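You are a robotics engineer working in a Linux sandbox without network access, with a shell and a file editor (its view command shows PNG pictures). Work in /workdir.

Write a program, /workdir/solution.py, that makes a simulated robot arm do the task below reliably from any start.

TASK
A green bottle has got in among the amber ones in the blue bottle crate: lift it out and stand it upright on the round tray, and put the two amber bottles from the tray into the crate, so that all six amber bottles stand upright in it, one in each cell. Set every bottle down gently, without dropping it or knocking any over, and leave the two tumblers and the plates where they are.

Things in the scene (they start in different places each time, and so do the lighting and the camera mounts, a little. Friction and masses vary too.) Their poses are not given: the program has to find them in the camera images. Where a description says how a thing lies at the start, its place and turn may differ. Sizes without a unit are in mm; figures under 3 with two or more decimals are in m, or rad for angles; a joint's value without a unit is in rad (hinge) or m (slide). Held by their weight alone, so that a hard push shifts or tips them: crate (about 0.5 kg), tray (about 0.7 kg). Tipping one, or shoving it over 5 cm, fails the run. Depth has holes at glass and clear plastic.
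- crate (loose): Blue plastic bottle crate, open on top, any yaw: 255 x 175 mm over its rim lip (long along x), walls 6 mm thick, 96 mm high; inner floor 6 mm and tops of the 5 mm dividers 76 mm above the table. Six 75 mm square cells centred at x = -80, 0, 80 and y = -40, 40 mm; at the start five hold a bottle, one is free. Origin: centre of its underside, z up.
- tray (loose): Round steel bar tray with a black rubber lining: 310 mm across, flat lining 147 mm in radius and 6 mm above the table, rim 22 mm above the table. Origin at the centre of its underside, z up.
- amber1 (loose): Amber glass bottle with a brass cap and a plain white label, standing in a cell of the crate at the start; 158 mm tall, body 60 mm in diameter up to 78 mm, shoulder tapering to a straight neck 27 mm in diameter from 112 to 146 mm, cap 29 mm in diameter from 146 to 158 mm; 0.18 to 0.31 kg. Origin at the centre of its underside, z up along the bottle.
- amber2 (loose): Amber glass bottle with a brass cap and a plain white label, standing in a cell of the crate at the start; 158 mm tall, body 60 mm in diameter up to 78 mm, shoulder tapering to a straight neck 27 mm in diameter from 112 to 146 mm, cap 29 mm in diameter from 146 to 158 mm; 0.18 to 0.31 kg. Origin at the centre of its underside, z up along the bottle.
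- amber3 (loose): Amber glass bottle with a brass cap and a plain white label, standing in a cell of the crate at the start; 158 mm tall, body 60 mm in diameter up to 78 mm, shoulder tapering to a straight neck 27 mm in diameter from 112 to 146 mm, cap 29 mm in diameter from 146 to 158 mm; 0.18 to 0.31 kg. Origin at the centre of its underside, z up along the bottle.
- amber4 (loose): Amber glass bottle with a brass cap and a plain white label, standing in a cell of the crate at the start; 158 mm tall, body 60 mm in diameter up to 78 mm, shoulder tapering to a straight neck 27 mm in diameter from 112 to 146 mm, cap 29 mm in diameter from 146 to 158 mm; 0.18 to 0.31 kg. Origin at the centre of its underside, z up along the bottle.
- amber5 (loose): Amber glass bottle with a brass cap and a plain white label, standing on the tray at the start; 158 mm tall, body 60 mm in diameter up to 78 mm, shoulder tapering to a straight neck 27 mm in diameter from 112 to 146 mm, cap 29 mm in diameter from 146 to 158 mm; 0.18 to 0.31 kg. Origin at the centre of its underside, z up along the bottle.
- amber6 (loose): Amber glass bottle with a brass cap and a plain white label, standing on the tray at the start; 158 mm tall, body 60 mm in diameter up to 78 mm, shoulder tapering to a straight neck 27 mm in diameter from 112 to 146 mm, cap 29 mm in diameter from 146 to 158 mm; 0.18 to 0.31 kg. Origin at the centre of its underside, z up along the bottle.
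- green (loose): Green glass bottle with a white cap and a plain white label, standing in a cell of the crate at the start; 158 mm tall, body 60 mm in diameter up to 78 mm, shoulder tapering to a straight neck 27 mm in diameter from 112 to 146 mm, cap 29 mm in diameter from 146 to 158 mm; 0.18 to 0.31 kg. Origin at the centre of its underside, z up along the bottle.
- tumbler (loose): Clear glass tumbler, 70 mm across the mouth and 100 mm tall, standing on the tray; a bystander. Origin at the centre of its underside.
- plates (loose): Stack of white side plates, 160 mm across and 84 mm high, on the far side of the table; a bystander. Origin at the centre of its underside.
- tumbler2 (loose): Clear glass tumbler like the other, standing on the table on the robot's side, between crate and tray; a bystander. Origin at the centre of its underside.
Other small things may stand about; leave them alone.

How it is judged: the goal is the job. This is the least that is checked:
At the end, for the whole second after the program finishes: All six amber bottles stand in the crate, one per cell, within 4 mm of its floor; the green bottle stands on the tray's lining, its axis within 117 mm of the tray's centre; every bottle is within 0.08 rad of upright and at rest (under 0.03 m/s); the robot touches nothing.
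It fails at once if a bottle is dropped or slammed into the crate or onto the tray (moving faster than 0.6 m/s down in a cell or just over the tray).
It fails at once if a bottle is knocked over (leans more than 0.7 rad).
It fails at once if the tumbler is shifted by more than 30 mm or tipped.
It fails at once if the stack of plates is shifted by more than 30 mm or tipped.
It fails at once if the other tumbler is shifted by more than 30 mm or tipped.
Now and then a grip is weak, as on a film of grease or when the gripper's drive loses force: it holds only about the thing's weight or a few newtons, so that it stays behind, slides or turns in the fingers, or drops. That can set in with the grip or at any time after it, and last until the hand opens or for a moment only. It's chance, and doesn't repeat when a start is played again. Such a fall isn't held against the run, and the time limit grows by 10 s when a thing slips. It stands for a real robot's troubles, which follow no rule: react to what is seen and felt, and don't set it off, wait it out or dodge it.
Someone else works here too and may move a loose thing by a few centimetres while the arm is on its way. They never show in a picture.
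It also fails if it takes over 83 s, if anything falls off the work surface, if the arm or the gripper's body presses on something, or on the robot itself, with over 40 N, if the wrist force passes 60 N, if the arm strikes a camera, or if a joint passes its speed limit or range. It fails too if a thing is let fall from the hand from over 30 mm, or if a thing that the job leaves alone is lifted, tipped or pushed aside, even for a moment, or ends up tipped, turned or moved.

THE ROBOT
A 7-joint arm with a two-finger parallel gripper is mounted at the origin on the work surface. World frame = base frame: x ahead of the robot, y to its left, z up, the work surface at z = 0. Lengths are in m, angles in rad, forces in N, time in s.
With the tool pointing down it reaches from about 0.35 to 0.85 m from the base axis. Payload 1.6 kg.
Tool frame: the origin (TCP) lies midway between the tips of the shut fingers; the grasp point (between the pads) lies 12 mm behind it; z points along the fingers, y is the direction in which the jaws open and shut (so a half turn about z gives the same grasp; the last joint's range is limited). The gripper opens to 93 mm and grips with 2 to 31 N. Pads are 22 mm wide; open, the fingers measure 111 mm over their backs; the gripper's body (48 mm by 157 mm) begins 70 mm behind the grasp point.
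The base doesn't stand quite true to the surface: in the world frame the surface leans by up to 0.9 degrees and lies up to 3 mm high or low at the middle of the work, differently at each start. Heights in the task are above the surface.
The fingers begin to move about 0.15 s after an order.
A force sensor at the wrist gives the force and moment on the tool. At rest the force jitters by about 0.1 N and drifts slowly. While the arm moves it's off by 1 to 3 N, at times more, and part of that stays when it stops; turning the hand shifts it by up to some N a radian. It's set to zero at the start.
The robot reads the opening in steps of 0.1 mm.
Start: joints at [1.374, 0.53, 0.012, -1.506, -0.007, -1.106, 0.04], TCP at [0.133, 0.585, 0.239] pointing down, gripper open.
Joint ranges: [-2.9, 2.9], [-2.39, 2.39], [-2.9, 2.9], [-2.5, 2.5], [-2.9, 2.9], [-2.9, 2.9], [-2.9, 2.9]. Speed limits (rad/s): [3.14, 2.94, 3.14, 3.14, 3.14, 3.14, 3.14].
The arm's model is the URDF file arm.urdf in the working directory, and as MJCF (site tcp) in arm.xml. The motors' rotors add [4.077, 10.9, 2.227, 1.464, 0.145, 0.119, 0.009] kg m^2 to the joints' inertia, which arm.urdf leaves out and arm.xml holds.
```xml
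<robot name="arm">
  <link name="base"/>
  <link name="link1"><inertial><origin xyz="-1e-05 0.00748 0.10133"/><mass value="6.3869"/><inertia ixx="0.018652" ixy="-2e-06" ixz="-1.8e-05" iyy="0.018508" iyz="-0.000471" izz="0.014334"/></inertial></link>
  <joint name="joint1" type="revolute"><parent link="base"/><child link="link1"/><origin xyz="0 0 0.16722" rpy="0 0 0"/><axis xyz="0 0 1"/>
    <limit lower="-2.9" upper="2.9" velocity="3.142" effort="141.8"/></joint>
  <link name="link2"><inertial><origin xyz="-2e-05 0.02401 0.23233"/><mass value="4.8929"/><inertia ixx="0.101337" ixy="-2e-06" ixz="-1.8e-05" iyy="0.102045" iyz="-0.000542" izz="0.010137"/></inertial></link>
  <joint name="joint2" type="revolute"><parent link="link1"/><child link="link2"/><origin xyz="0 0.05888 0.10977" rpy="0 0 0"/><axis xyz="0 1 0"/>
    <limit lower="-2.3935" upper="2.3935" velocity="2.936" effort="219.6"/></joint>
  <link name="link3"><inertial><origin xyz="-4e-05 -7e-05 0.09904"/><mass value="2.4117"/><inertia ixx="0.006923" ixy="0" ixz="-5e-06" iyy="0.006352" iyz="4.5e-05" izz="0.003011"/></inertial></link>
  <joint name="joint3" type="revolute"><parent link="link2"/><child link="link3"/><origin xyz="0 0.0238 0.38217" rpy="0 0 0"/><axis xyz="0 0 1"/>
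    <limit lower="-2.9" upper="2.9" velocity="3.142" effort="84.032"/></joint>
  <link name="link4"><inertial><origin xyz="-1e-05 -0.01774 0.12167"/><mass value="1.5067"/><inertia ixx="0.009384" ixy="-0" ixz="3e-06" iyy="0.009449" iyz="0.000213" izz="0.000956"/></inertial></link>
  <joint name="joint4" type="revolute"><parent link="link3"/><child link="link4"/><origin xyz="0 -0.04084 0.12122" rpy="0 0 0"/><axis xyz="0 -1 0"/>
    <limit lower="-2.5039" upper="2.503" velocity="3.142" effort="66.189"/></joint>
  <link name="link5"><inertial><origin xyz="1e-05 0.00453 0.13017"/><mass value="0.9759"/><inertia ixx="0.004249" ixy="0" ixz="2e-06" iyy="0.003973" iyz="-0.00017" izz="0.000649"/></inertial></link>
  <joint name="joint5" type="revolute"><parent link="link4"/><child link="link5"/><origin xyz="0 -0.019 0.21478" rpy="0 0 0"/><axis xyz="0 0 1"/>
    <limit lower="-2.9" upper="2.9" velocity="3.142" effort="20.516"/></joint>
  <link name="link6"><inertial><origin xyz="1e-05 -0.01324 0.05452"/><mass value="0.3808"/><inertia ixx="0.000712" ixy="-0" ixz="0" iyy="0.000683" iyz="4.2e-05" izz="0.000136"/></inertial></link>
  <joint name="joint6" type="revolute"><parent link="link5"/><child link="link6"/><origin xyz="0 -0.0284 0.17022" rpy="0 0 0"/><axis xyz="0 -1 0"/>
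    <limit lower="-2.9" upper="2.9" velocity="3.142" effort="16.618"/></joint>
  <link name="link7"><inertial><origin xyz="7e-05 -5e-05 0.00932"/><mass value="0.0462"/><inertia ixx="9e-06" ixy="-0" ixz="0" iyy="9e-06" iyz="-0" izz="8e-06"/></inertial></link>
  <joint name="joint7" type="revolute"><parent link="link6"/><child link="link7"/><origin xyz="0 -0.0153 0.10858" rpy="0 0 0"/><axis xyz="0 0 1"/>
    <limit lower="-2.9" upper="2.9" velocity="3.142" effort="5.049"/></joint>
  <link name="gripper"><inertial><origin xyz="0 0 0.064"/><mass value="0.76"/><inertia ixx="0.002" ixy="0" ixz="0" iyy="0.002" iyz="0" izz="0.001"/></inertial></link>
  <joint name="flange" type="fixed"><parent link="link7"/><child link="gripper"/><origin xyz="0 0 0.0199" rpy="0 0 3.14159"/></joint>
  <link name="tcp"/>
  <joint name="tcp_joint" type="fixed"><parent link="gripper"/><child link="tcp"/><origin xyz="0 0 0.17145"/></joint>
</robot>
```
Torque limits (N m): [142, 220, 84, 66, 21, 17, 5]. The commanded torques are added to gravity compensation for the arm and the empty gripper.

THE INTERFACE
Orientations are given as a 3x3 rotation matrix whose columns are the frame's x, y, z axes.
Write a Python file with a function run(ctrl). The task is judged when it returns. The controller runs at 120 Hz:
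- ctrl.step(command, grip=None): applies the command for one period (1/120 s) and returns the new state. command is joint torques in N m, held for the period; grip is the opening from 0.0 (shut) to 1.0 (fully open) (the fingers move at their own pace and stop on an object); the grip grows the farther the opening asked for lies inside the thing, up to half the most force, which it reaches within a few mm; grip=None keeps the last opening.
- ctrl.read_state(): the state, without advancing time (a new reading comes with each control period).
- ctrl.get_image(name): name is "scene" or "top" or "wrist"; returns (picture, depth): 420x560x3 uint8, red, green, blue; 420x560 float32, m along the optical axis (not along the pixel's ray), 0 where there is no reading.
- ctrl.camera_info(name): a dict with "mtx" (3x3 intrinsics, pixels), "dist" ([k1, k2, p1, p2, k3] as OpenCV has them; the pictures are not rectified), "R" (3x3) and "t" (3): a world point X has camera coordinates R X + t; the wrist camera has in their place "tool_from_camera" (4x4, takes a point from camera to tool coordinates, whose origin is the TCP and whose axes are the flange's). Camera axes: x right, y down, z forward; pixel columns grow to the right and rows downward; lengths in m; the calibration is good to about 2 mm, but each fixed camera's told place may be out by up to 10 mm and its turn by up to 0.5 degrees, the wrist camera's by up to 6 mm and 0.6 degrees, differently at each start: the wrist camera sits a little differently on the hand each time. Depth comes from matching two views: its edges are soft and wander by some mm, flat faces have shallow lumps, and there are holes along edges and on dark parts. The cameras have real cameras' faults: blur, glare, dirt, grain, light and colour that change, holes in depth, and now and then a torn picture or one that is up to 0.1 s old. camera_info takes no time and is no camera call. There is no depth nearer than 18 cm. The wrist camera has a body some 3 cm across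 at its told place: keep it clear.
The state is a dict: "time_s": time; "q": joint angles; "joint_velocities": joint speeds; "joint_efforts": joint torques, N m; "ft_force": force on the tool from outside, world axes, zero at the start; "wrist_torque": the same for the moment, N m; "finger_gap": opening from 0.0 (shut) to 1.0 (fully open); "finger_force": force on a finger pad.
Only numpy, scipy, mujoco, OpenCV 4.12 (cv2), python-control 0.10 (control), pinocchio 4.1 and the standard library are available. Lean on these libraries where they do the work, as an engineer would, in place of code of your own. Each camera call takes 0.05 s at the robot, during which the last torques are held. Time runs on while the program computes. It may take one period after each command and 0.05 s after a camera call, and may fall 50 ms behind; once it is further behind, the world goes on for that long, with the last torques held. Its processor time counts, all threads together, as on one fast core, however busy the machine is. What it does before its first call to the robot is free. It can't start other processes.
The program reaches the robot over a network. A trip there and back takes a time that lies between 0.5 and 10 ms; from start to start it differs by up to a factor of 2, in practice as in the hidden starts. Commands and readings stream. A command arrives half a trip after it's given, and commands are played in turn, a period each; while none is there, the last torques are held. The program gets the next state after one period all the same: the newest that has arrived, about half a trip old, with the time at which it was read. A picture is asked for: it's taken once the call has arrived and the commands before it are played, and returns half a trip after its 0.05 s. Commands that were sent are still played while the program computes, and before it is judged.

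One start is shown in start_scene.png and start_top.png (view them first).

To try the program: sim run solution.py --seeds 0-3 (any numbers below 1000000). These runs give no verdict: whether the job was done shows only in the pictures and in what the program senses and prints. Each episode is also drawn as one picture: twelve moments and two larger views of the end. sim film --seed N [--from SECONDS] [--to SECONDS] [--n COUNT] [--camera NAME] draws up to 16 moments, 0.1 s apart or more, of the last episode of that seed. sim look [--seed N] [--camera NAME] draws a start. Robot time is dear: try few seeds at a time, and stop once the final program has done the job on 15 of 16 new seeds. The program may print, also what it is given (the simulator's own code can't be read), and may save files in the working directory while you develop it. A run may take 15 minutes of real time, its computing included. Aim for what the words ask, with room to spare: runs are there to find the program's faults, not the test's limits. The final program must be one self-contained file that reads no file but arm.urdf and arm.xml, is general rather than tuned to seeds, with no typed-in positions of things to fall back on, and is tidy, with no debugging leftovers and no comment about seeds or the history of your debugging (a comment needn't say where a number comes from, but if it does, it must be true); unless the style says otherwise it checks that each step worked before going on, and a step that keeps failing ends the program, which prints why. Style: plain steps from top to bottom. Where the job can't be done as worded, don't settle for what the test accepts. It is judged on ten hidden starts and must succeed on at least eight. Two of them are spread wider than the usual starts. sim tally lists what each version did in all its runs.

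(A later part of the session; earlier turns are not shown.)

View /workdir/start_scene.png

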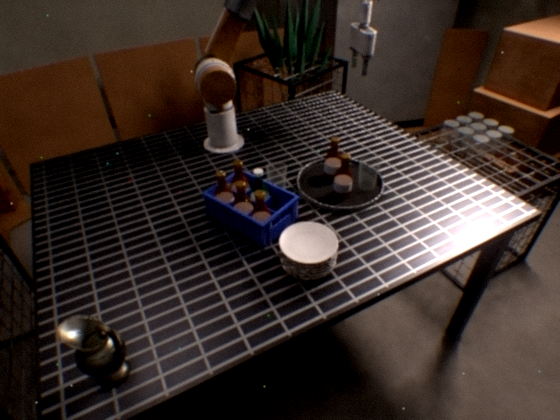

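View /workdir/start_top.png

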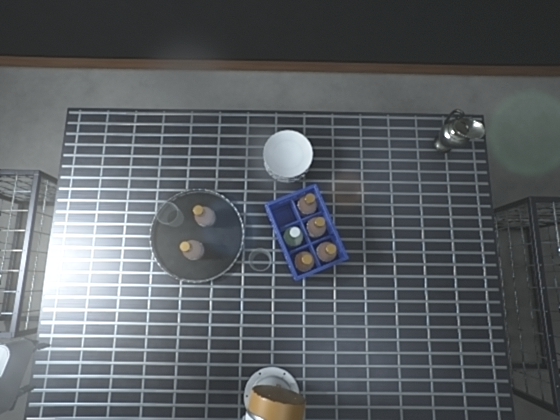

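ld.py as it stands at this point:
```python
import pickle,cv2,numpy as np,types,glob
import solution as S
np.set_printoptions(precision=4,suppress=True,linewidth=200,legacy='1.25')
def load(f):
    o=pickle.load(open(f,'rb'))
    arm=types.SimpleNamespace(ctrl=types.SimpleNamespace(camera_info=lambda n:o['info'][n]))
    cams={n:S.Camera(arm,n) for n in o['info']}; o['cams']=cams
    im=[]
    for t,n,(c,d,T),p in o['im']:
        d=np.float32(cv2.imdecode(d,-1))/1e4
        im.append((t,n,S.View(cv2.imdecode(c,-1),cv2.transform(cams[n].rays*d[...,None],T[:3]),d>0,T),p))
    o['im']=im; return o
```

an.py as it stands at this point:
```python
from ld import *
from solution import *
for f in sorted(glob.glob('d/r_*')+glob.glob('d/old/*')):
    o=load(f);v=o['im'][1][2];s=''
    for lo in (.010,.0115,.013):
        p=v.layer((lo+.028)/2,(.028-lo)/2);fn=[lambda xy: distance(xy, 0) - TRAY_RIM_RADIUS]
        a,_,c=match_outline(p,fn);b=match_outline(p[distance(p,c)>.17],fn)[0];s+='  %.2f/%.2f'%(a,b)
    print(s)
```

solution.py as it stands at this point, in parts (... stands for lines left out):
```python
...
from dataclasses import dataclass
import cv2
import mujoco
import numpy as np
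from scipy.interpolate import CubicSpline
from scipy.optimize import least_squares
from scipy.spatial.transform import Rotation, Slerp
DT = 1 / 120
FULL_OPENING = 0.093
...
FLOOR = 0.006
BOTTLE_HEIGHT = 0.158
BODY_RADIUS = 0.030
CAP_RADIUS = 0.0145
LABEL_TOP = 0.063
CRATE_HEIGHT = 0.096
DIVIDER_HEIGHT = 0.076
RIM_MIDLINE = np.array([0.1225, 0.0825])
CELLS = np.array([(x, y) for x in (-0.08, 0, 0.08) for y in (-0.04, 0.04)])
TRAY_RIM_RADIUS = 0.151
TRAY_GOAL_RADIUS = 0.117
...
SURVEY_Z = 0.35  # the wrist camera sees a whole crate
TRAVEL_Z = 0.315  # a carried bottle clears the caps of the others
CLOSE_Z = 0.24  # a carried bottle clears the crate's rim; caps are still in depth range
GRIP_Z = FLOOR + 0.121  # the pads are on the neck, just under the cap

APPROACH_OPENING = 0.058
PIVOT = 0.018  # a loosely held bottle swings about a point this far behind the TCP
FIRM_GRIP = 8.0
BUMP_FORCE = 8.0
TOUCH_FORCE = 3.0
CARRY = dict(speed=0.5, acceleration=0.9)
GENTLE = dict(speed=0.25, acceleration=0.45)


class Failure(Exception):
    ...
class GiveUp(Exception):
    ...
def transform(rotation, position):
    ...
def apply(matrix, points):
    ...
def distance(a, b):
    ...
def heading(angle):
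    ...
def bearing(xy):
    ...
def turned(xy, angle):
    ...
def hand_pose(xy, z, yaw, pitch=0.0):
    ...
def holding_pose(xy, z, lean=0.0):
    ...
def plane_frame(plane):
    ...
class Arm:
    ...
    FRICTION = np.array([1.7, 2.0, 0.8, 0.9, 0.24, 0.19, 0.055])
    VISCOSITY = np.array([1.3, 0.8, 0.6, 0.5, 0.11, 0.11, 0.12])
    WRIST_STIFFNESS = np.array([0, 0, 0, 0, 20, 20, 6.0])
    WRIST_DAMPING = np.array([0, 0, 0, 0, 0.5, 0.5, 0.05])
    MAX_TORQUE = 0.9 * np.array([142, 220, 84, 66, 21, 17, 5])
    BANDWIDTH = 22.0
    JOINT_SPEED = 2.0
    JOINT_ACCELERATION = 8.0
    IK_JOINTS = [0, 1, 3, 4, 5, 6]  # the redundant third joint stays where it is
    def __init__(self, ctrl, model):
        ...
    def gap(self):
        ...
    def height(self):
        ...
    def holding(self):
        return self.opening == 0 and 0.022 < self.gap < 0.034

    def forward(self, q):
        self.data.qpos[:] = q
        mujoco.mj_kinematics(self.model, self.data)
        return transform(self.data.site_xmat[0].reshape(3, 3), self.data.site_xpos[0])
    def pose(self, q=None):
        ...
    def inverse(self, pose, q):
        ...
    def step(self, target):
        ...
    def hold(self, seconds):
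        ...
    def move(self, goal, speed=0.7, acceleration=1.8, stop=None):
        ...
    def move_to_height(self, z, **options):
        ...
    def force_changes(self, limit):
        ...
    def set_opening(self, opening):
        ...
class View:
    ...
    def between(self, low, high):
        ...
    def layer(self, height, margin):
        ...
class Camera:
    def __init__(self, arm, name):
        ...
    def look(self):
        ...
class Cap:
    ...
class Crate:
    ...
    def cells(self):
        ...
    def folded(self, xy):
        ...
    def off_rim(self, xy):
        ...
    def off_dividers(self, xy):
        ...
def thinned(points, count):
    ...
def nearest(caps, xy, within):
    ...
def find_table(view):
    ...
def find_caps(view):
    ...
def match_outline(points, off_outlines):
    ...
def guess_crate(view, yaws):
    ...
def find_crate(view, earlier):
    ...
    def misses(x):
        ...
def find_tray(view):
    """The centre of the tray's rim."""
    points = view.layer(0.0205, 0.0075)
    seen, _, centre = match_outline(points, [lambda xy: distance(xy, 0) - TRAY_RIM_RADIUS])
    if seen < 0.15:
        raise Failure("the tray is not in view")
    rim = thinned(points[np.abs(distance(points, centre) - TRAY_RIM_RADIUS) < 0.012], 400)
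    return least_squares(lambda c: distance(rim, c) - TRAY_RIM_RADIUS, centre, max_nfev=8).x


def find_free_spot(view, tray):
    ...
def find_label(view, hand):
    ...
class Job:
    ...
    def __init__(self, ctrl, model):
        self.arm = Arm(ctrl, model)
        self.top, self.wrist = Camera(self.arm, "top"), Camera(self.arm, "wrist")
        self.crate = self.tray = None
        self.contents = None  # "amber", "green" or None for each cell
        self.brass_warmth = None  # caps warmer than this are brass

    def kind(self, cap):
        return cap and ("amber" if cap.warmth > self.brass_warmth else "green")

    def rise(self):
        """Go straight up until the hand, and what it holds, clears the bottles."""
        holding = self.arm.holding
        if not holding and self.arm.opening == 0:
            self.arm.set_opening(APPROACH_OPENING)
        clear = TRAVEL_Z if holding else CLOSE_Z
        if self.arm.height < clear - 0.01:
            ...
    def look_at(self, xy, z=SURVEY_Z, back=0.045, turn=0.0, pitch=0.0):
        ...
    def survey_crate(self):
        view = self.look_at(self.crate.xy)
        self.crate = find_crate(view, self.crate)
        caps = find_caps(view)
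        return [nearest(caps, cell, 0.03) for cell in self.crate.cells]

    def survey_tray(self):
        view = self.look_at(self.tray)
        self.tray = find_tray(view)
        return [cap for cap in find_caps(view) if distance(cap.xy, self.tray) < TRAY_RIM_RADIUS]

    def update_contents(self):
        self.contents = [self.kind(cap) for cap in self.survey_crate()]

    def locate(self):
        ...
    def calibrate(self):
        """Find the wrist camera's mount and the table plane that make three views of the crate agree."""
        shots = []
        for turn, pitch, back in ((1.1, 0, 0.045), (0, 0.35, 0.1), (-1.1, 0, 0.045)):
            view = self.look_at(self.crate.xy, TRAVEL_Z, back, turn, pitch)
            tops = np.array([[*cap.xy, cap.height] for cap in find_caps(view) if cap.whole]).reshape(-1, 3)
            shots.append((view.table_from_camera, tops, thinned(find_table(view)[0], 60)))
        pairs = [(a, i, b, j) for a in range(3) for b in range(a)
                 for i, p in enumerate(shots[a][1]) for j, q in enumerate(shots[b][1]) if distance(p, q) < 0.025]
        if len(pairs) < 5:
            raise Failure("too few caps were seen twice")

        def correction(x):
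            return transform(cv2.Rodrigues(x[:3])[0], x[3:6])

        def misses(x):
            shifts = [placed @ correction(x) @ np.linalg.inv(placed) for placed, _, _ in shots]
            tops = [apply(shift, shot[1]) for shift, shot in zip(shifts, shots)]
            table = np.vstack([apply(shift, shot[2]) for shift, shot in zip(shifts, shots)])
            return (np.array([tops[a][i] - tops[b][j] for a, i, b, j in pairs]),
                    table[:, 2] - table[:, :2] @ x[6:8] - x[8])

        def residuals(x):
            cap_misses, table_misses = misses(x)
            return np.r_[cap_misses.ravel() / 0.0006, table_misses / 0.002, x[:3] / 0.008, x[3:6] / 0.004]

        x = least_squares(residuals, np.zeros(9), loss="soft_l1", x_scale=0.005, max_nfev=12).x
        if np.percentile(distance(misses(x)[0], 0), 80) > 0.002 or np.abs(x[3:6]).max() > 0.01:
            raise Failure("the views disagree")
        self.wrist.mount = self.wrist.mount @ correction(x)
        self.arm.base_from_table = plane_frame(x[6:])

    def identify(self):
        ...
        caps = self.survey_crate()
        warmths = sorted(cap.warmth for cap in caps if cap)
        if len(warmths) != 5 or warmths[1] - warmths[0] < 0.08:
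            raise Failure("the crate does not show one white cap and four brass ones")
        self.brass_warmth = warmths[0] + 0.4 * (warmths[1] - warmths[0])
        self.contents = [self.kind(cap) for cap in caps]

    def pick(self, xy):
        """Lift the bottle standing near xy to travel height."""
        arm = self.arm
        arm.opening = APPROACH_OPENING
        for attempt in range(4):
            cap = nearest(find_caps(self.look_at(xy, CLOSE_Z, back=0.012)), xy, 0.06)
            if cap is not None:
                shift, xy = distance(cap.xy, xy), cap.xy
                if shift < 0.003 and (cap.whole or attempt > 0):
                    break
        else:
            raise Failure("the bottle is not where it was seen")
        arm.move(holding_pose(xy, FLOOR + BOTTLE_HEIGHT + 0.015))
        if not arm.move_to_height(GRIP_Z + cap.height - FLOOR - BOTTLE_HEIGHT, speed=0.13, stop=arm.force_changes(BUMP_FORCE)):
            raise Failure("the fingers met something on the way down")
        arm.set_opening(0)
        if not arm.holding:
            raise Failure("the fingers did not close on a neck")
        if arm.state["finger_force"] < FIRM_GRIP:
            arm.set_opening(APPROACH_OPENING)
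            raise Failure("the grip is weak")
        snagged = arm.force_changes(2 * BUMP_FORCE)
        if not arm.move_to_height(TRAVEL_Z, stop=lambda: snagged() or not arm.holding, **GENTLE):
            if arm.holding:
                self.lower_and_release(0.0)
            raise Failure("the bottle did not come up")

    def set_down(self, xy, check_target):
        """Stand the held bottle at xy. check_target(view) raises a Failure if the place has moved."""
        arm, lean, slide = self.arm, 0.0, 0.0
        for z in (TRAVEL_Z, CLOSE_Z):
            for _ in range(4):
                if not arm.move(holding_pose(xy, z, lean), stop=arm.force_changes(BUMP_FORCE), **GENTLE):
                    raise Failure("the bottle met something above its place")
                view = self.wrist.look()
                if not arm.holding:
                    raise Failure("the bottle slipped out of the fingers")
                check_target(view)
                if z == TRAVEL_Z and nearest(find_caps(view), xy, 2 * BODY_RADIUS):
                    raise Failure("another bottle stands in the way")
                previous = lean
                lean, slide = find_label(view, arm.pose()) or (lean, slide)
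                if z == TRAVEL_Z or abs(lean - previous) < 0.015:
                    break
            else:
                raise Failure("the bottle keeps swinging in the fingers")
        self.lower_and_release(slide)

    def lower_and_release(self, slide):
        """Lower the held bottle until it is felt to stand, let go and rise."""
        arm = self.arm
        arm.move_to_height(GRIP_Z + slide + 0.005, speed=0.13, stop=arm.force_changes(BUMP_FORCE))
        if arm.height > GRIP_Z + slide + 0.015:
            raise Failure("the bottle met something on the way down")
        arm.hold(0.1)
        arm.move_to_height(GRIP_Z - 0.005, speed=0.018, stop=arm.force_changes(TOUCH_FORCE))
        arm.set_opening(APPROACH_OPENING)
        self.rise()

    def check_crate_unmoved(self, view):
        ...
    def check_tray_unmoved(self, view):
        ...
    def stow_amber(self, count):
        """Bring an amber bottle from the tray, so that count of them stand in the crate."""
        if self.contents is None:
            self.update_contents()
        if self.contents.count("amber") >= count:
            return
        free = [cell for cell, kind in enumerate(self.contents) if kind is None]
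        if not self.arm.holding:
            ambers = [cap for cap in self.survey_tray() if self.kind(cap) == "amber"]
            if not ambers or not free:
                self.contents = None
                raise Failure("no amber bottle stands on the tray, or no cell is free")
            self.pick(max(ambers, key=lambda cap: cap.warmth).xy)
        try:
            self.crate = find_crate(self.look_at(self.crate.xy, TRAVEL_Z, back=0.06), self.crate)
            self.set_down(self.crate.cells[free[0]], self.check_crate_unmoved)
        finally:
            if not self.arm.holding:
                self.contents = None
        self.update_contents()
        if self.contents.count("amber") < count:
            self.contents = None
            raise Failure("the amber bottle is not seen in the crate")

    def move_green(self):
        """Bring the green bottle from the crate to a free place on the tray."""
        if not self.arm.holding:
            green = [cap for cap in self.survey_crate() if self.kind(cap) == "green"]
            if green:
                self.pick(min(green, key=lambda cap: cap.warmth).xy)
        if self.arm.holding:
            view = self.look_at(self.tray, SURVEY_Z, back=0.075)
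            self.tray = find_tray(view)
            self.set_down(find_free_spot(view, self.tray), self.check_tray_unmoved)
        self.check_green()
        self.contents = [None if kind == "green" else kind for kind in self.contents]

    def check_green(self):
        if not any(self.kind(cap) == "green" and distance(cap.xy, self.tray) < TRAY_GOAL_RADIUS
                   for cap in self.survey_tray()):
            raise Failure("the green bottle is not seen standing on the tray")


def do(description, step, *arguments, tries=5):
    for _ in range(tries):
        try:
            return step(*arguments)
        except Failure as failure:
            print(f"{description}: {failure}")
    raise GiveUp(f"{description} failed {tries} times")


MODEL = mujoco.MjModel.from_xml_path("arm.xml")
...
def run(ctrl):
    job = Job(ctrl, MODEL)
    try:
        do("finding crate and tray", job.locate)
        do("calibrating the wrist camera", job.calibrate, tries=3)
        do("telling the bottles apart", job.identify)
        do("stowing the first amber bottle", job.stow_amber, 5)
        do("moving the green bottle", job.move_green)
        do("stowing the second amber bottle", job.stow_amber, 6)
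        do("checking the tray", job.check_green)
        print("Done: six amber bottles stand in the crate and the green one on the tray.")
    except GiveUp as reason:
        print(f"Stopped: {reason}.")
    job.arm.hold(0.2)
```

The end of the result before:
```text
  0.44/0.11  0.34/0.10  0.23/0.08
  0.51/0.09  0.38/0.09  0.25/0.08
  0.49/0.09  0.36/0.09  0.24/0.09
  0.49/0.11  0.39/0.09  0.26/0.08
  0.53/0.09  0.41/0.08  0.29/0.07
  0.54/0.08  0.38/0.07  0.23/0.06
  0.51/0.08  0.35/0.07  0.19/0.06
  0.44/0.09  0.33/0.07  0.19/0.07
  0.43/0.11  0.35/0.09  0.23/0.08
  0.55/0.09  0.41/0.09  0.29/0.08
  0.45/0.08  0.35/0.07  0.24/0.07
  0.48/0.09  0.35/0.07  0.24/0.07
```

```bash
cd /workdir; sed -i 's/view.layer(0.0205, 0.0075)/view.layer(0.019, 0.0085)/' solution.py; mv d/r_* d/old; sim run dev.py --seeds 11-14
```

```text
seed 11: ran (51.28 s, 0.21 s of it while the program computed)
  peaks (forces smoothed over 0.04 s; joint_speed as a share of its limit): {'wrist_N': 10.68, 'joint_speed': 0.64}
  printed:
    7.5   crate [0.4617 0.1963] 0.181 [None, (0.38, 2.2, 163.9), (0.0, 2.6, 164.4), (0.37, 2.4, 164.3), (0.38, 1.8, 164.3), (0.38, 1.1, 164.3)]
    15.9   label [2.6 0.4] ff 15.5 gap 27.7
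    17.1   label [5.3 0.4] ff 15.5 gap 27.7
    20.5   released at 0.6 [-1.6  0.5  9. ]
    21.4   crate [0.4613 0.1967] 0.182 [(0.36, 0.6, 163.9), (0.38, 2.5, 163.9), (0.0, 2.3, 164.4), (0.38, 2.3, 164.3), (0.38, 1.9, 164.3), (0.38, 1.0, 164.3)]
    21.9   crate [0.4615 0.1964] 0.181 [(0.36, 0.4, 164.0), (0.38, 2.1, 163.9), (0.0, 2.3, 164.4), (0.38, 2.5, 164.3), (0.38, 1.8, 164.2), (0.38, 0.9, 164.2)]
    27.9   spot [0.027 0.054]
    29.3   label [5.3 0.7] ff 15.5 gap 27.7
    30.6   label [3.1 0.8] ff 15.5 gap 27.7
    33.9   released at 1.0 [-0.8  1.   4.7]
    42.6   label [4.2 0.3] ff 15.5 gap 27.7
    43.9   label [4.5 0.1] ff 15.5 gap 27.7
    47.2   released at 0.2 [ 0.5  0.3 -1.2]
    48.1   crate [0.4614 0.1963] 0.184 [(0.36, 0.1, 164.0), (0.38, 2.2, 163.9), (0.33, 0.3, 164.3), (0.37, 2.5, 164.3), (0.39, 1.8, 164.3), (0.38, 0.6, 164.3)]
    49.6 Done: six amber bottles stand in the crate and the green one on the tray.
    d/r_2081979.pkl
seed 12: ran (53.17 s, 0.2 s of it while the program computed)
  peaks (forces smoothed over 0.04 s; joint_speed as a share of its limit): {'wrist_N': 7.06, 'joint_speed': 0.64}
  printed:
    8.1   crate [ 0.5794 -0.1589] 1.127 [None, (0.37, 2.3, 163.0), (0.39, 3.2, 163.2), (-0.0, 1.1, 163.3), (0.36, 4.7, 163.1), (0.37, 4.2, 163.3)]
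    17.4   label [-2.1  0.2] ff 15.5 gap 27.7
    18.7   label [-3.1  0. ] ff 15.5 gap 27.7
    22.1   released at -1.2 [0.4 0.8 0.5]
    23.1   crate [ 0.5795 -0.1589] 1.127 [(0.38, 1.7, 162.9), (0.36, 2.3, 163.1), (0.38, 3.2, 163.3), (-0.01, 1.0, 163.3), (0.36, 4.4, 163.1), (0.36, 4.2, 163.2)]
    23.6   crate [ 0.5795 -0.1588] 1.127 [(0.38, 1.5, 163.0), (0.37, 2.5, 163.1), (0.4, 3.4, 163.4), (-0.0, 0.9, 163.2), (0.39, 4.8, 163.2), (0.39, 4.3, 163.2)]
    29.6   spot [0.039 0.036]
    31.2   label [-1.4  0.6] ff 15.5 gap 27.7
    32.5   label [-4.2  0. ] ff 15.5 gap 27.7
    35.9   released at -0.8 [-0.3  0.2  1.5]
    44.5   label [2.4 0.3] ff 15.5 gap 27.7
    45.7   label [-1.5  0.4] ff 15.5 gap 27.7
    49.2   released at -1.2 [-0.6  1.8  3.6]
    50.1   crate [ 0.5794 -0.1588] 1.127 [(0.38, 1.7, 162.9), (0.37, 2.1, 163.0), (0.38, 3.2, 163.4), (0.37, 0.5, 163.1), (0.37, 4.6, 163.1), (0.37, 4.1, 163.2)]
    51.5 Done: six amber bottles stand in the crate and the green one on the tray.
    d/r_2082376.pkl
seed 13: ran (53.94 s, 0.25 s of it while the program computed)
  peaks (forces smoothed over 0.04 s; joint_speed as a share of its limit): {'wrist_N': 6.97, 'joint_speed': 0.64}
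  printed:
    8.3   crate [ 0.5194 -0.2095] 1.643 [None, (0.36, 3.4, 163.6), (0.38, 4.9, 163.8), (0.36, 2.4, 163.5), (0.0, 3.9, 163.6), (0.35, 4.0, 163.6)]
    17.5   label [-1.1  0.1] ff 15.5 gap 27.7
    18.8   label [-2.5  0.3] ff 15.5 gap 27.7
    22.2   released at -0.4 [0.6 1.1 1.6]
    23.2   crate [ 0.5196 -0.2096] 1.644 [(0.38, 0.7, 163.5), (0.36, 3.3, 163.5), (0.37, 5.1, 163.9), (0.36, 1.9, 163.7), (-0.0, 3.4, 163.8), (0.35, 3.8, 163.6)]
    23.8   crate [ 0.5197 -0.2097] 1.640 [(0.37, 1.0, 163.6), (0.36, 3.3, 163.6), (0.38, 5.0, 163.8), (0.36, 2.1, 163.7), (-0.0, 3.0, 163.9), (0.34, 3.9, 163.5)]
    29.7   spot [ 0.063 -0.021]
    31.3   label [0.3 0.8] ff 15.5 gap 27.7
    32.5   label [-0.9  0.6] ff 15.5 gap 27.7
    35.9   released at 0.1 [0.3 0.9 0.2]
    45.2   label [-1.2  0.6] ff 15.5 gap 27.7
    46.5   label [-3.3  0.5] ff 15.5 gap 27.7
    49.9   released at -0.3 [0.3 0.6 2.1]
    50.9   crate [ 0.5195 -0.2098] 1.641 [(0.35, 0.7, 163.5), (0.33, 3.7, 163.6), (0.34, 4.7, 163.9), (0.33, 1.9, 163.7), (0.24, 1.4, 163.8), (0.3, 4.0, 163.6)]
    52.3 Done: six amber bottles stand in the crate and the green one on the tray.
    d/r_2082400.pkl
seed 14: ran (52.49 s, 0.19 s of it while the program computed)
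  peaks (forces smoothed over 0.04 s; joint_speed as a share of its limit): {'wrist_N': 7.79, 'joint_speed': 0.64}
  printed:
    8.1   crate [ 0.5577 -0.1149] 2.264 [(0.4, 2.3, 163.5), (0.01, 2.7, 163.7), (0.36, 0.6, 163.7), (0.4, 4.2, 163.6), (0.33, 3.2, 163.4), None]
    16.3   label [0.7 0. ] ff 15.5 gap 27.7
    17.5   label [0.8 0.1] ff 15.5 gap 27.7
    20.9   released at -0.6 [-0.9  1.1  4.3]
    21.8   crate [ 0.5578 -0.1149] 2.261 [(0.4, 2.2, 163.4), (0.02, 2.4, 163.6), (0.35, 0.7, 163.6), (0.41, 4.3, 163.7), (0.35, 3.4, 163.5), (0.38, 0.6, 163.4)]
    22.1   crate [ 0.5578 -0.1149] 2.263 [(0.39, 2.4, 163.5), (0.01, 2.5, 163.5), (0.35, 0.8, 163.7), (0.4, 4.1, 163.7), (0.33, 3.2, 163.5), (0.37, 0.3, 163.4)]
    28.4   spot [ 0.024 -0.045]
    29.8   label [-1.3  0.6] ff 15.5 gap 27.7
    31.0   label [-0.6  0.7] ff 15.5 gap 27.7
    34.5   released at -0.5 [-0.5  0.6  0.9]
    43.8   label [0.1 0. ] ff 15.5 gap 27.7
    45.0   label [-0.6  0.2] ff 15.5 gap 27.7
    48.5   released at -0.4 [-0.   0.8  1.8]
    49.4   crate [ 0.558  -0.1147] 2.262 [(0.38, 2.5, 163.4), (0.4, 0.8, 163.4), (0.33, 0.9, 163.6), (0.38, 4.1, 163.6), (0.3, 3.6, 163.5), (0.35, 0.6, 163.2)]
    50.9 Done: six amber bottles stand in the crate and the green one on the tray.
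    d/r_2082480.pkl
seed 11 drawn, picture: /workdir/pics/film_21_11.png
seed 12 drawn, picture: /workdir/pics/film_21_12.png
seed 13 drawn, picture: /workdir/pics/film_21_13.png
seed 14 drawn, picture: /workdir/pics/film_21_14.png
4 run
```

```bash
cd /workdir; python - <<'E'
s=open('solution.py').read()
a='''        arm.move_to_height(GRIP_Z - 0.005, speed=0.018, stop=arm.force_changes(TOUCH_FORCE))
'''
b='''        hanging = arm.force[2]
        for _ in range(3):  # the sensor is noisy in motion, so a touch only counts if it is still felt at rest
            arm.move_to_height(GRIP_Z - 0.005, speed=0.018, stop=lambda: arm.force[2] - hanging > TOUCH_FORCE)
            arm.hold(0.1)
            if arm.force[2] - hanging > TOUCH_FORCE / 2:
                break
'''
assert a in s
open('solution.py','w').write(s.replace(a,b))
E
mv d/r_* d/old; sim run dev.py --seeds 15-22 | grep -v -e '  crate \[' -e drawn
```

View /workdir/pics/film_21_11.png

```text
seed 15: ran (51.45 s, 0.26 s of it while the program computed)
  peaks (forces smoothed over 0.04 s; joint_speed as a share of its limit): {'wrist_N': 8.07, 'joint_speed': 0.64}
  printed:
    15.7   label [-7.4  0.9] ff 15.5 gap 27.7
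    16.9   label [-7.7  0.5] ff 15.5 gap 27.7
    20.7   released at -0.0 [ 0.2 -0.3 -0.1]
    28.1   spot [ 0.015 -0.051]
    29.6   label [-0.2  0.5] ff 15.5 gap 27.7
    30.8   label [0.5 0.5] ff 15.5 gap 27.7
    34.5   released at 0.4 [-0.5  0.2  2.4]
    42.9   label [-2.8  0.2] ff 15.5 gap 27.7
    44.1   label [-2.2  0. ] ff 15.5 gap 27.7
    47.6   released at -0.2 [0.5 0.3 0.8]
    49.8 Done: six amber bottles stand in the crate and the green one on the tray.
    d/r_2088801.pkl
seed 16: ran (56.27 s, 0.28 s of it while the program computed)
  peaks (forces smoothed over 0.04 s; joint_speed as a share of its limit): {'wrist_N': 7.36, 'joint_speed': 0.64}
  printed:
    19.1   label [0.2 0.1] ff 15.5 gap 27.7
    20.4   label [-0.6  0.1] ff 15.5 gap 27.7
    23.9   released at 0.0 [-0.6  0.  -1. ]
    31.7   spot [-0.015  0.054]
    33.1   label [2.8 0.1] ff 15.5 gap 27.7
    34.4   label [1.3 0. ] ff 15.5 gap 27.7
    38.1   released at 0.3 [-1.2 -0.   2.7]
    47.3   label [-0.3  0. ] ff 15.5 gap 27.7
    48.5   label [-0.6  0. ] ff 15.5 gap 27.7
    52.0   released at 0.0 [-0.6 -0.  -0.9]
    54.6 Done: six amber bottles stand in the crate and the green one on the tray.
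    d/r_2089337.pkl
seed 17: ran (53.04 s, 0.19 s of it while the program computed)
  peaks (forces smoothed over 0.04 s; joint_speed as a share of its limit): {'wrist_N': 6.55, 'joint_speed': 0.64}
  printed:
    16.7   label [27.8  6.5] ff 16.8 gap 27.7
    17.9   label [29.1  6.1] ff 16.8 gap 27.7
    21.5   released at 4.8 [-0.3 -0.   0.8]
    28.9   spot [0.045 0.042]
    30.4   label [-2.   0.6] ff 15.5 gap 27.7
    31.6   label [-5.   0.4] ff 15.5 gap 27.7
    35.2   released at -1.1 [-0.  -0.3 -0.3]
    44.3   label [-2.2  0.2] ff 15.5 gap 27.7
    45.5   label [-1.3  0.3] ff 15.5 gap 27.7
    49.1   released at -1.1 [ 0.4  0.  -0.2]
    51.4 Done: six amber bottles stand in the crate and the green one on the tray.
    d/r_2089601.pkl
seed 18: ran (53.65 s, 0.2 s of it while the program computed)
  peaks (forces smoothed over 0.04 s; joint_speed as a share of its limit): {'wrist_N': 6.25, 'joint_speed': 0.64}
  printed:
    17.2   label [-2.5  0.3] ff 15.5 gap 27.7
    18.5   label [-2.8  0.6] ff 15.5 gap 27.7
    22.0   released at -1.0 [ 0.8 -0.3 -0.5]
    29.7   spot [ 0.048 -0.003]
    31.2   label [-1.6  0.2] ff 15.5 gap 27.7
    32.5   label [-2.3  0.2] ff 15.5 gap 27.7
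    36.3   released at -1.2 [-0.1 -0.6  2.7]
    44.9   label [-6.3  0.2] ff 15.5 gap 27.7
    46.1   label [-6.1  0. ] ff 15.5 gap 27.7
    49.6   released at -1.0 [ 0.5 -0.4  0.8]
    52.0 Done: six amber bottles stand in the crate and the green one on the tray.
    d/r_2088915.pkl
seed 19: ran (55.33 s, 0.2 s of it while the program computed)
  peaks (forces smoothed over 0.04 s; joint_speed as a share of its limit): {'wrist_N': 6.67, 'joint_speed': 0.64}
  printed:
    18.0   label [-4.9  0.2] ff 15.5 gap 27.7
    19.2   label [-5.6  0. ] ff 15.5 gap 27.7
    22.7   released at -0.4 [-0.  -0.5 -0.8]
    30.5   spot [-0.018  0.003]
    31.7   label [-4.   0.3] ff 15.5 gap 27.7
    33.0   label [-5.6  0.4] ff 15.5 gap 27.7
    36.5   released at -0.1 [ 0.6 -0.1 -0.8]
    46.1   label [-2.   0.7] ff 15.5 gap 27.7
    47.4   label [-2.7  0. ] ff 15.5 gap 27.7
    50.9   released at -0.4 [ 0.2 -0.4 -0.2]
    53.7 Done: six amber bottles stand in the crate and the green one on the tray.
    d/r_2094086.pkl
seed 20: ran (56.85 s, 0.16 s of it while the program computed)
  peaks (forces smoothed over 0.04 s; joint_speed as a share of its limit): {'wrist_N': 6.89, 'joint_speed': 0.64}
  printed:
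    18.2   label [2.7 0.5] ff 15.5 gap 27.7
    19.4   label [2.4 0.5] ff 15.5 gap 27.7
    23.0   released at -0.8 [ 0.3 -0.5  0. ]
    31.2   spot [ 0.066 -0.009]
    32.8   label [-2.5  0.4] ff 15.5 gap 27.7
    34.0   label [-3.6  0.3] ff 15.5 gap 27.7
    37.8   released at -0.3 [0.2 0.5 3.7]
    47.5   label [-0.6  0.4] ff 15.5 gap 27.7
    48.8   label [-1.5  0.7] ff 15.5 gap 27.7
    52.6   released at -0.9 [ 1.2 -0.   2.9]
    55.2 Done: six amber bottles stand in the crate and the green one on the tray.
    d/r_2094176.pkl
seed 21: ran (54.56 s, 0.2 s of it while the program computed)
  peaks (forces smoothed over 0.04 s; joint_speed as a share of its limit): {'wrist_N': 6.09, 'joint_speed': 0.64}
  printed:
    16.5   label [-1.  0.] ff 15.5 gap 27.7
    17.7   label [-0.7  0. ] ff 15.5 gap 27.7
    21.2   released at 0.3 [ 0.5 -0.6  0.6]
    29.4   spot [0.054 0.045]
    31.0   label [-2.3  0.3] ff 15.5 gap 27.7
    32.2   label [-3.2  0.1] ff 15.5 gap 27.7
    35.7   released at 0.0 [ 0.3 -0.2 -1.6]
    45.3   label [-0.9  0. ] ff 15.5 gap 27.7
    46.6   label [-2.7  0.1] ff 15.5 gap 27.7
    50.0   released at 0.3 [ 0.5 -0.6 -0.8]
    52.9 Done: six amber bottles stand in the crate and the green one on the tray.
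    d/r_2094595.pkl
seed 22: ran (53.32 s, 0.19 s of it while the program computed)
  peaks (forces smoothed over 0.04 s; joint_speed as a share of its limit): {'wrist_N': 6.68, 'joint_speed': 0.64}
  printed:
    16.8   label [-0.5  0.4] ff 15.5 gap 27.7
    18.0   label [-2.   0.4] ff 15.5 gap 27.7
    21.7   released at 0.3 [0.2 0.9 3.4]
    29.3   spot [ 0.03  -0.042]
    30.8   label [0.4 0.6] ff 15.5 gap 27.7
    32.0   label [-1.5  0.3] ff 15.5 gap 27.7
    35.7   released at 0.6 [-0.6 -0.3  2.7]
    44.5   label [-1.5  0.6] ff 15.5 gap 27.7
    45.7   label [-1.5  0.2] ff 15.5 gap 27.7
    49.4   released at 0.2 [0.4 0.5 3.5]
    51.7 Done: six amber bottles stand in the crate and the green one on the tray.
    d/r_2094694.pkl
8 run
```

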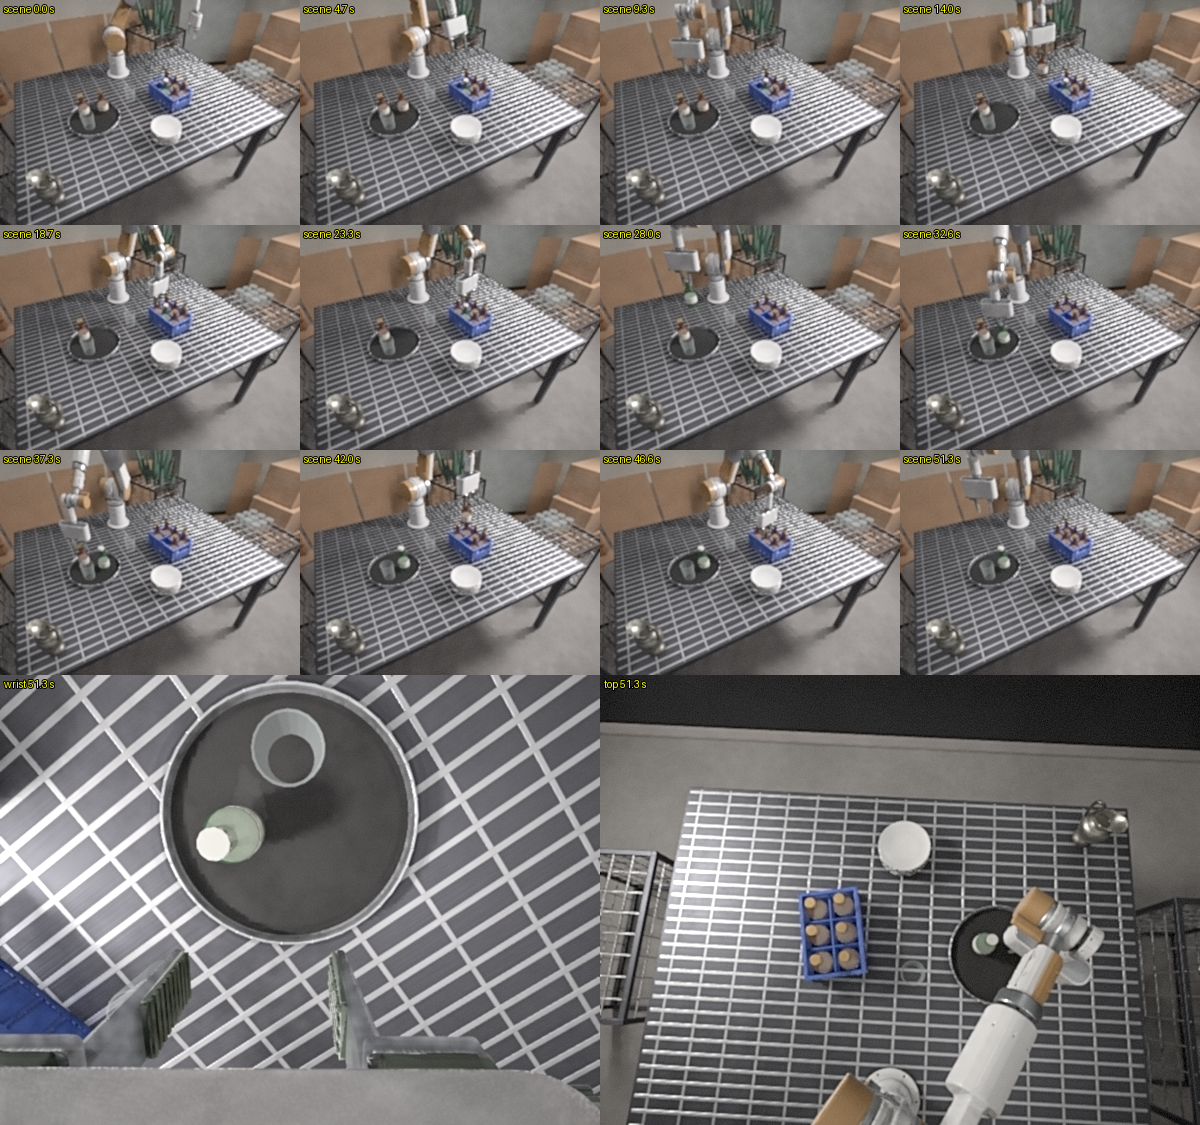

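```bash
cd /workdir; cat > an.py <<'E'
from ld import *
from solution import *
import sys
for f in sorted(glob.glob('d/r_*')+glob.glob('d/old/r_208*')):
    o=load(f);L=o['log'];h=(L[:,16]==0)&(L[:,14]<28.5)
    h=np.convolve(h,np.ones(25),'same')>24.5
    weak=L[h&(np.abs(L[:,15]-15.5)>.5)]
    print(f,'weak' if len(weak) else '',(weak[0,0].round(1),weak[-1,0].round(1),weak[:,15].min().round(1)) if len(weak) else '')
    known=[]
    top=o['im'][1][2];g=guess_crate(top,np.radians(np.arange(0,180,9)))
    known=[c.xy for c in find_caps(top)];first=True
    for i,(t,n,v,p) in enumerate(o['im'][2:]):
        if p[2,3]<.3 and L[np.searchsorted(L[:,0],t)-1,16]==0: continue
        for c in find_caps(v):
            if not c.whole: continue
            d=[distance(c.xy,k) for k in known];j=np.argmin(d)
            if d[j]>(.022 if t<13 else .006): print('   t %.1f new cap %s %.0f mm from known, warmth %.2f'%(t,c.xy,1e3*d[j],c.warmth));known.append(c.xy)
            else: known[j]=c.xy
E
python an.py
```

```text
d/old/r_2081979.pkl  
   t 21.4 new cap [0.3902 0.1425] 78 mm from known, warmth 0.35
   t 34.8 new cap [ 0.4568 -0.2576] 64 mm from known, warmth 0.00
d/old/r_2082376.pkl  
   t 23.1 new cap [ 0.581  -0.2466] 75 mm from known, warmth 0.38
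   t 36.8 new cap [0.598  0.3478] 19 mm from known, warmth -0.00
d/old/r_2082400.pkl  
   t 23.2 new cap [ 0.5649 -0.2859] 76 mm from known, warmth 0.37
   t 36.9 new cap [0.5952 0.2302] 31 mm from known, warmth 0.00
d/old/r_2082480.pkl  
   t 21.8 new cap [ 0.4766 -0.0787] 76 mm from known, warmth 0.38
   t 35.4 new cap [0.4883 0.2752] 57 mm from known, warmth 0.02
d/r_2088801.pkl  
   t 21.6 new cap [0.4038 0.1536] 78 mm from known, warmth 0.29
   t 35.4 new cap [ 0.54   -0.2072] 64 mm from known, warmth -0.01
d/r_2088915.pkl  
   t 23.0 new cap [ 0.4862 -0.259 ] 77 mm from known, warmth 0.39
   t 37.2 new cap [0.569  0.3118] 73 mm from known, warmth 0.04
d/r_2089337.pkl  
   t 24.9 new cap [ 0.5424 -0.3387] 80 mm from known, warmth 0.30
   t 39.0 new cap [0.5191 0.351 ] 38 mm from known, warmth -0.00
d/r_2089601.pkl weak (12.0, 20.2, 16.0)
   t 22.5 new cap [0.5669 0.0751] 76 mm from known, warmth 0.49
   t 36.1 new cap [ 0.4381 -0.2597] 27 mm from known, warmth 0.10
d/r_2094086.pkl  
   t 23.7 new cap [ 0.4924 -0.3794] 78 mm from known, warmth 0.38
   t 37.4 new cap [0.3981 0.3098] 79 mm from known, warmth -0.01
d/r_2094176.pkl  
   t 24.0 new cap [ 0.5626 -0.2663] 77 mm from known, warmth 0.38
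   t 38.7 new cap [0.4995 0.2188] 20 mm from known, warmth -0.00
d/r_2094595.pkl  
   t 22.1 new cap [0.4624 0.2661] 77 mm from known, warmth 0.45
   t 36.6 new cap [ 0.6302 -0.2566] 13 mm from known, warmth 0.08
d/r_2094694.pkl  
   t 22.7 new cap [ 0.5198 -0.0774] 80 mm from known, warmth 0.38
   t 36.6 new cap [0.5473 0.1594] 29 mm from known, warmth 0.01
```

```bash
cd /workdir; python - <<'E'
s=open('solution.py').read()
def rep(a,b,n=1):
    global s
    assert s.count(a)==n,(a,s.count(a)); s=s.replace(a,b)
def between(a,b,new):
    global s
    i=s.index(a);j=s.index(b,i);s=s[:i]+new+s[j:]
rep('''        self.brass_warmth = None  # caps warmer than this are brass
''','''        self.brass_warmth = None  # caps warmer than this are brass
        self.view_turn = 0.0

    def do(self, description, step, *arguments):
        """Try a step until it works, each time with the camera turned differently."""
        for self.view_turn in (0.0, 0.0, 0.6, -0.6, 0.0):
            try:
                return step(*arguments)
            except Failure as failure:
                print(f"{description}: {failure}")
        raise GiveUp(f"{description} keeps failing")
''')
between("def do(description, step","MODEL = ","")
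rep('''        do("''','''        job.do("''',7)
rep("job.calibrate, tries=3","job.calibrate")
rep("self.look_at(self.crate.xy)","self.look_at(self.crate.xy, turn=self.view_turn)")
rep("self.look_at(self.tray)","self.look_at(self.tray, turn=self.view_turn)")
rep("TRAVEL_Z, back=0.06), self.crate)","TRAVEL_Z, 0.06, self.view_turn), self.crate)")
rep("SURVEY_Z, back=0.075)","SURVEY_Z, 0.075, self.view_turn)")
rep("TRAVEL_Z, back, turn, pitch)","TRAVEL_Z, back, turn + self.view_turn, pitch)")
rep('''        self.contents = [self.kind(cap) for cap in self.survey_crate()]
''','''        """Note what stands in each cell. Only the palest cap can be the green bottle's."""
        caps = self.survey_crate()
        palest = min(filter(None, caps), key=lambda cap: cap.warmth, default=None)
        self.contents = [cap and (self.kind(cap) if cap is palest else "amber") for cap in caps]
''')
between("    def pick(self","    def set_down",'''    def pick(self, bottle):
        """Lift a bottle seen earlier to travel height."""
        arm, xy = self.arm, bottle.xy
        arm.opening = APPROACH_OPENING
        for attempt in range(4):  # follow the cap until two pictures agree on its place
            caps = find_caps(self.look_at(xy, CLOSE_Z, back=0.012))
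            alike = [cap for cap in caps if self.kind(cap) == self.kind(bottle)]
            cap = nearest(caps, xy, 0.015) or nearest(alike, xy, 0.07)
            if cap is not None:
                shift, xy = distance(cap.xy, xy), cap.xy
                if shift < 0.003 and (cap.whole or attempt > 0):
                    break
        else:
            raise Failure("the bottle is not where it was seen")

        arm.move(holding_pose(xy, cap.height + 0.015))
        neck = GRIP_Z + cap.height - FLOOR - BOTTLE_HEIGHT
        if not arm.move_to_height(neck, speed=0.13, stop=arm.force_changes(BUMP_FORCE)):
            raise Failure("the fingers met something on the way down")

        for _ in range(3):
            arm.set_opening(0)
            if not arm.holding:
                raise Failure("the fingers did not close on a neck")
            if arm.gripping_firmly:
                break
            arm.set_opening(APPROACH_OPENING)
        else:
            raise Failure("the grip stays weak")

        snagged = arm.force_changes(2 * BUMP_FORCE)
        if not arm.move_to_height(TRAVEL_Z, stop=lambda: snagged() or not arm.gripping_firmly, **GENTLE):
            if arm.holding:
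                self.lower_and_release(MAX_SLIDE)
            raise Failure("the bottle snagged or the grip weakened while lifting")

''')
rep('''        return self.opening == 0 and 0.022 < self.gap < 0.034
''','''        return self.opening == 0 and 0.022 < self.gap < 0.034

    @property
    def gripping_firmly(self):
        return self.holding and self.state["finger_force"] > FIRM_GRIP
''')
rep("FIRM_GRIP = 8.0","MAX_SLIDE = 0.008  # a sliding bottle is caught by its cap within this distance\nFIRM_GRIP = 8.0")
rep("cap.warmth).xy)","cap.warmth))",2)
rep("arm.move_to_height(GRIP_Z + slide + 0.005, speed","arm.move_to_height(min(arm.height, GRIP_Z + slide + 0.005), speed")
open('solution.py','w').write(s)
E
cat > fault.py <<'E'
exec(open('/workdir/dev.py').read())
run0=run
MODE=open('/workdir/mode').read().strip()
def run(ctrl):
    J=S.Job; n={'pick':0,'set':0}
    pick,sd,hp=J.pick,J.set_down,S.holding_pose
    step=W.step; flag={}
    def st(s,t,grip=None):
        if flag.get('drop') and grip==0 and flag['arm'].height>S.GRIP_Z+.003: flag['open']=1
        if flag.get('open'): grip=.1+.3*(1)
        r=dict(step(s,t,grip))
        if flag.get('weak') and grip==0 and flag['arm'].height>flag['weak']: r['finger_force']=4.; flag['on']=1
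        if flag.get('on'):
            r['finger_force']=4.
            if grip>0: flag['on']=flag['weak']=0
        return r
    W.step=st
    def p(self,b):
        n['pick']+=1; flag['arm']=self.arm; off=None
        if MODE=='a':
            off={1:(0,.03),3:(.024,0)}.get(n['pick'])
            if n['pick']==5: b.xy=b.xy+(.03,-.02)
        if MODE=='c':
            flag['weak']={1:.1,2:.16,4:.26}.get(n['pick'])
        if off: S.holding_pose=lambda xy,z,l=0:hp(xy+S.turned(np.array(off),S.bearing(xy)),z,l)
        try: pick(self,b)
        finally: S.holding_pose=hp
    def s(self,xy,chk):
        n['set']+=1
        if MODE=='b':
            d=np.array([.025,.015])
            if n['set']==1: self.crate=S.Crate(self.crate.xy+d,self.crate.yaw);xy=xy+d
            if n['set']==2: xy=xy+S.turned(np.array([.013,0]),self.crate.yaw)
            if n['set']==4: self.tray=self.tray+d
            if n['set']==6: xy=xy+S.turned(np.array([0,-.012]),self.crate.yaw)
        sd(self,xy,chk)
    J.pick=p;J.set_down=s
    run0(ctrl)
E
mv d/r_* d/old; for m in a:23 b:24 c:25; do echo ${m%:*} > mode; sim run fault.py --seeds ${m#*:} | grep -v label; done
```

```text
seed 23: ran (61.83 s, 0.18 s of it while the program computed)
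  peaks (forces smoothed over 0.04 s; joint_speed as a share of its limit): {'wrist_N': 39.28, 'joint_speed': 0.64}
  printed:
    7.3   crate [0.5643 0.2171] 0.710 [None, (0.37, 1.4, 163.3), (0.39, 3.5, 163.7), (0.32, 0.5, 163.5), (0.37, 1.7, 163.5), (0.0, 0.6, 163.7)]
    10.3 stowing the first amber bottle: the fingers met something on the way down
    23.7   released at -0.6 [-0.2 -0.6  2.1]
    24.6   crate [0.5641 0.2172] 0.711 [(0.36, 0.3, 163.3), (0.38, 1.4, 163.3), (0.39, 4.0, 163.7), (0.33, 0.6, 163.5), (0.37, 2.0, 163.5), (0.0, 0.2, 163.6)]
    24.9   crate [0.5642 0.2175] 0.709 [(0.36, 0.3, 163.4), (0.38, 1.8, 163.3), (0.39, 3.4, 163.8), (0.33, 0.3, 163.7), (0.37, 1.6, 163.6), (0.0, 2.8, 163.7)]
    28.2 moving the green bottle: the fingers did not close on a neck
    30.5   crate [0.5642 0.2173] 0.712 [(0.29, 0.2, 163.3), (0.33, 1.1, 163.2), (0.35, 3.5, 163.7), (0.25, 0.3, 163.5), (0.32, 1.7, 163.4), (0.0, 5.1, 163.2)]
    37.2   spot [-0.018 -0.051]
    43.8   released at -2.1 [-0.1 -0.3  0.2]
    57.9   released at -0.2 [-0.6 -0.7  3. ]
    58.9   crate [0.564  0.2174] 0.710 [(0.35, 0.7, 163.3), (0.37, 1.6, 163.2), (0.39, 3.7, 163.7), (0.31, 0.2, 163.6), (0.37, 1.6, 163.4), (0.21, 1.7, 163.5)]
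    60.1 Done: six amber bottles stand in the crate and the green one on the tray.
    d/r_2108479.pkl
seed 23 drawn, picture: /workdir/pics/film_30_23.png
1 run
seed 24: ran (73.47 s, 0.26 s of it while the program computed)
  peaks (forces smoothed over 0.04 s; joint_speed as a share of its limit): {'wrist_N': 23.58, 'joint_speed': 0.64}
  printed:
    8.7   crate [ 0.4724 -0.2912] 0.041 [(0.21, 2.9, 163.8), (0.0, 0.5, 164.0), (0.29, 3.5, 163.9), (0.26, 1.3, 164.1), (0.35, 5.1, 163.8), None]
    18.5 stowing the first amber bottle: the crate has moved
    23.0 stowing the first amber bottle: the bottle met something on the way down
    31.8   released at -0.2 [0.1 0.8 0.1]
    32.8   crate [ 0.472  -0.2911] 0.040 [(0.17, 3.3, 163.9), (0.0, 0.7, 163.9), (0.24, 2.8, 164.0), (0.22, 1.8, 164.1), (0.33, 1.8, 164.0), (0.3, 1.9, 163.8)]
    33.8   crate [ 0.4726 -0.2912] 0.042 [(0.21, 2.9, 163.7), (0.0, 1.8, 164.0), (0.26, 3.5, 164.0), (0.25, 1.1, 164.1), (0.34, 2.1, 163.9), (0.31, 1.7, 163.7)]
    40.6   spot [-0.054  0.057]
    42.1 moving the green bottle: the tray has moved
    43.1   spot [0.081 0.006]
    49.4   released at 0.5 [-0.1 -0.3 -0.4]
    60.8 stowing the second amber bottle: the bottle met something on the way down
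    69.2   released at -4.9 [-0.1  0.3 -3. ]
    70.0   crate [ 0.4723 -0.2913] 0.040 [(0.18, 3.5, 163.9), (0.2, 4.0, 163.8), (0.26, 3.2, 164.1), (0.23, 1.4, 164.1), (0.34, 1.9, 163.9), (0.28, 1.8, 163.7)]
    71.8 Done: six amber bottles stand in the crate and the green one on the tray.
    d/r_2115661.pkl
seed 24 drawn, picture: /workdir/pics/film_31_24.png
1 run
seed 25: ran (71.39 s, 0.18 s of it while the program computed)
  peaks (forces smoothed over 0.04 s; joint_speed as a share of its limit): {'wrist_N': 6.03, 'joint_speed': 0.64}
  printed:
    7.5   crate [0.6051 0.1135] 2.316 [None, (0.45, 2.2, 164.1), (0.41, 1.4, 164.4), (0.44, 3.1, 164.4), (0.05, 1.6, 164.2), (0.44, 2.1, 164.2)]
    22.8   released at 0.4 [-0.9 -0.1  3.5]
    23.8   crate [0.6049 0.1136] 2.314 [(0.44, 0.9, 164.2), (0.44, 2.3, 164.0), (0.42, 1.2, 164.3), (0.44, 2.9, 164.1), (0.05, 1.5, 164.2), (0.43, 2.4, 164.1)]
    24.4   crate [0.605  0.1136] 2.313 [(0.4, 1.0, 164.1), (0.42, 2.2, 164.1), (0.36, 1.2, 164.3), (0.4, 2.9, 164.2), (0.02, 1.7, 164.3), (0.39, 2.1, 164.2)]
    30.7   released at 0.6 [-0.7 -0.   2.7]
    30.7 moving the green bottle: the bottle snagged or the grip weakened while lifting
    31.6   crate [0.6049 0.1138] 2.311 [(0.46, 0.8, 164.1), (0.46, 2.3, 164.1), (0.44, 1.4, 164.3), (0.46, 3.0, 164.2), (0.08, 1.3, 164.2), (0.45, 1.8, 164.1)]
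    38.0   spot [ 0.    -0.072]
    44.5   released at 0.7 [-0.8  0.8  2.5]
    54.0   released at 0.4 [-0.4  0.9  3.6]
    54.0 stowing the second amber bottle: the bottle snagged or the grip weakened while lifting
    67.3   released at 0.4 [-0.3  0.6  2.8]
    68.3   crate [0.605  0.1137] 2.311 [(0.44, 0.8, 164.1), (0.46, 2.0, 164.0), (0.43, 1.2, 164.3), (0.45, 3.0, 164.2), (0.44, 0.9, 164.1), (0.44, 1.7, 164.1)]
    69.7 Done: six amber bottles stand in the crate and the green one on the tray.
    d/r_2121501.pkl
seed 25 drawn, picture: /workdir/pics/film_32_25.png
1 run
```

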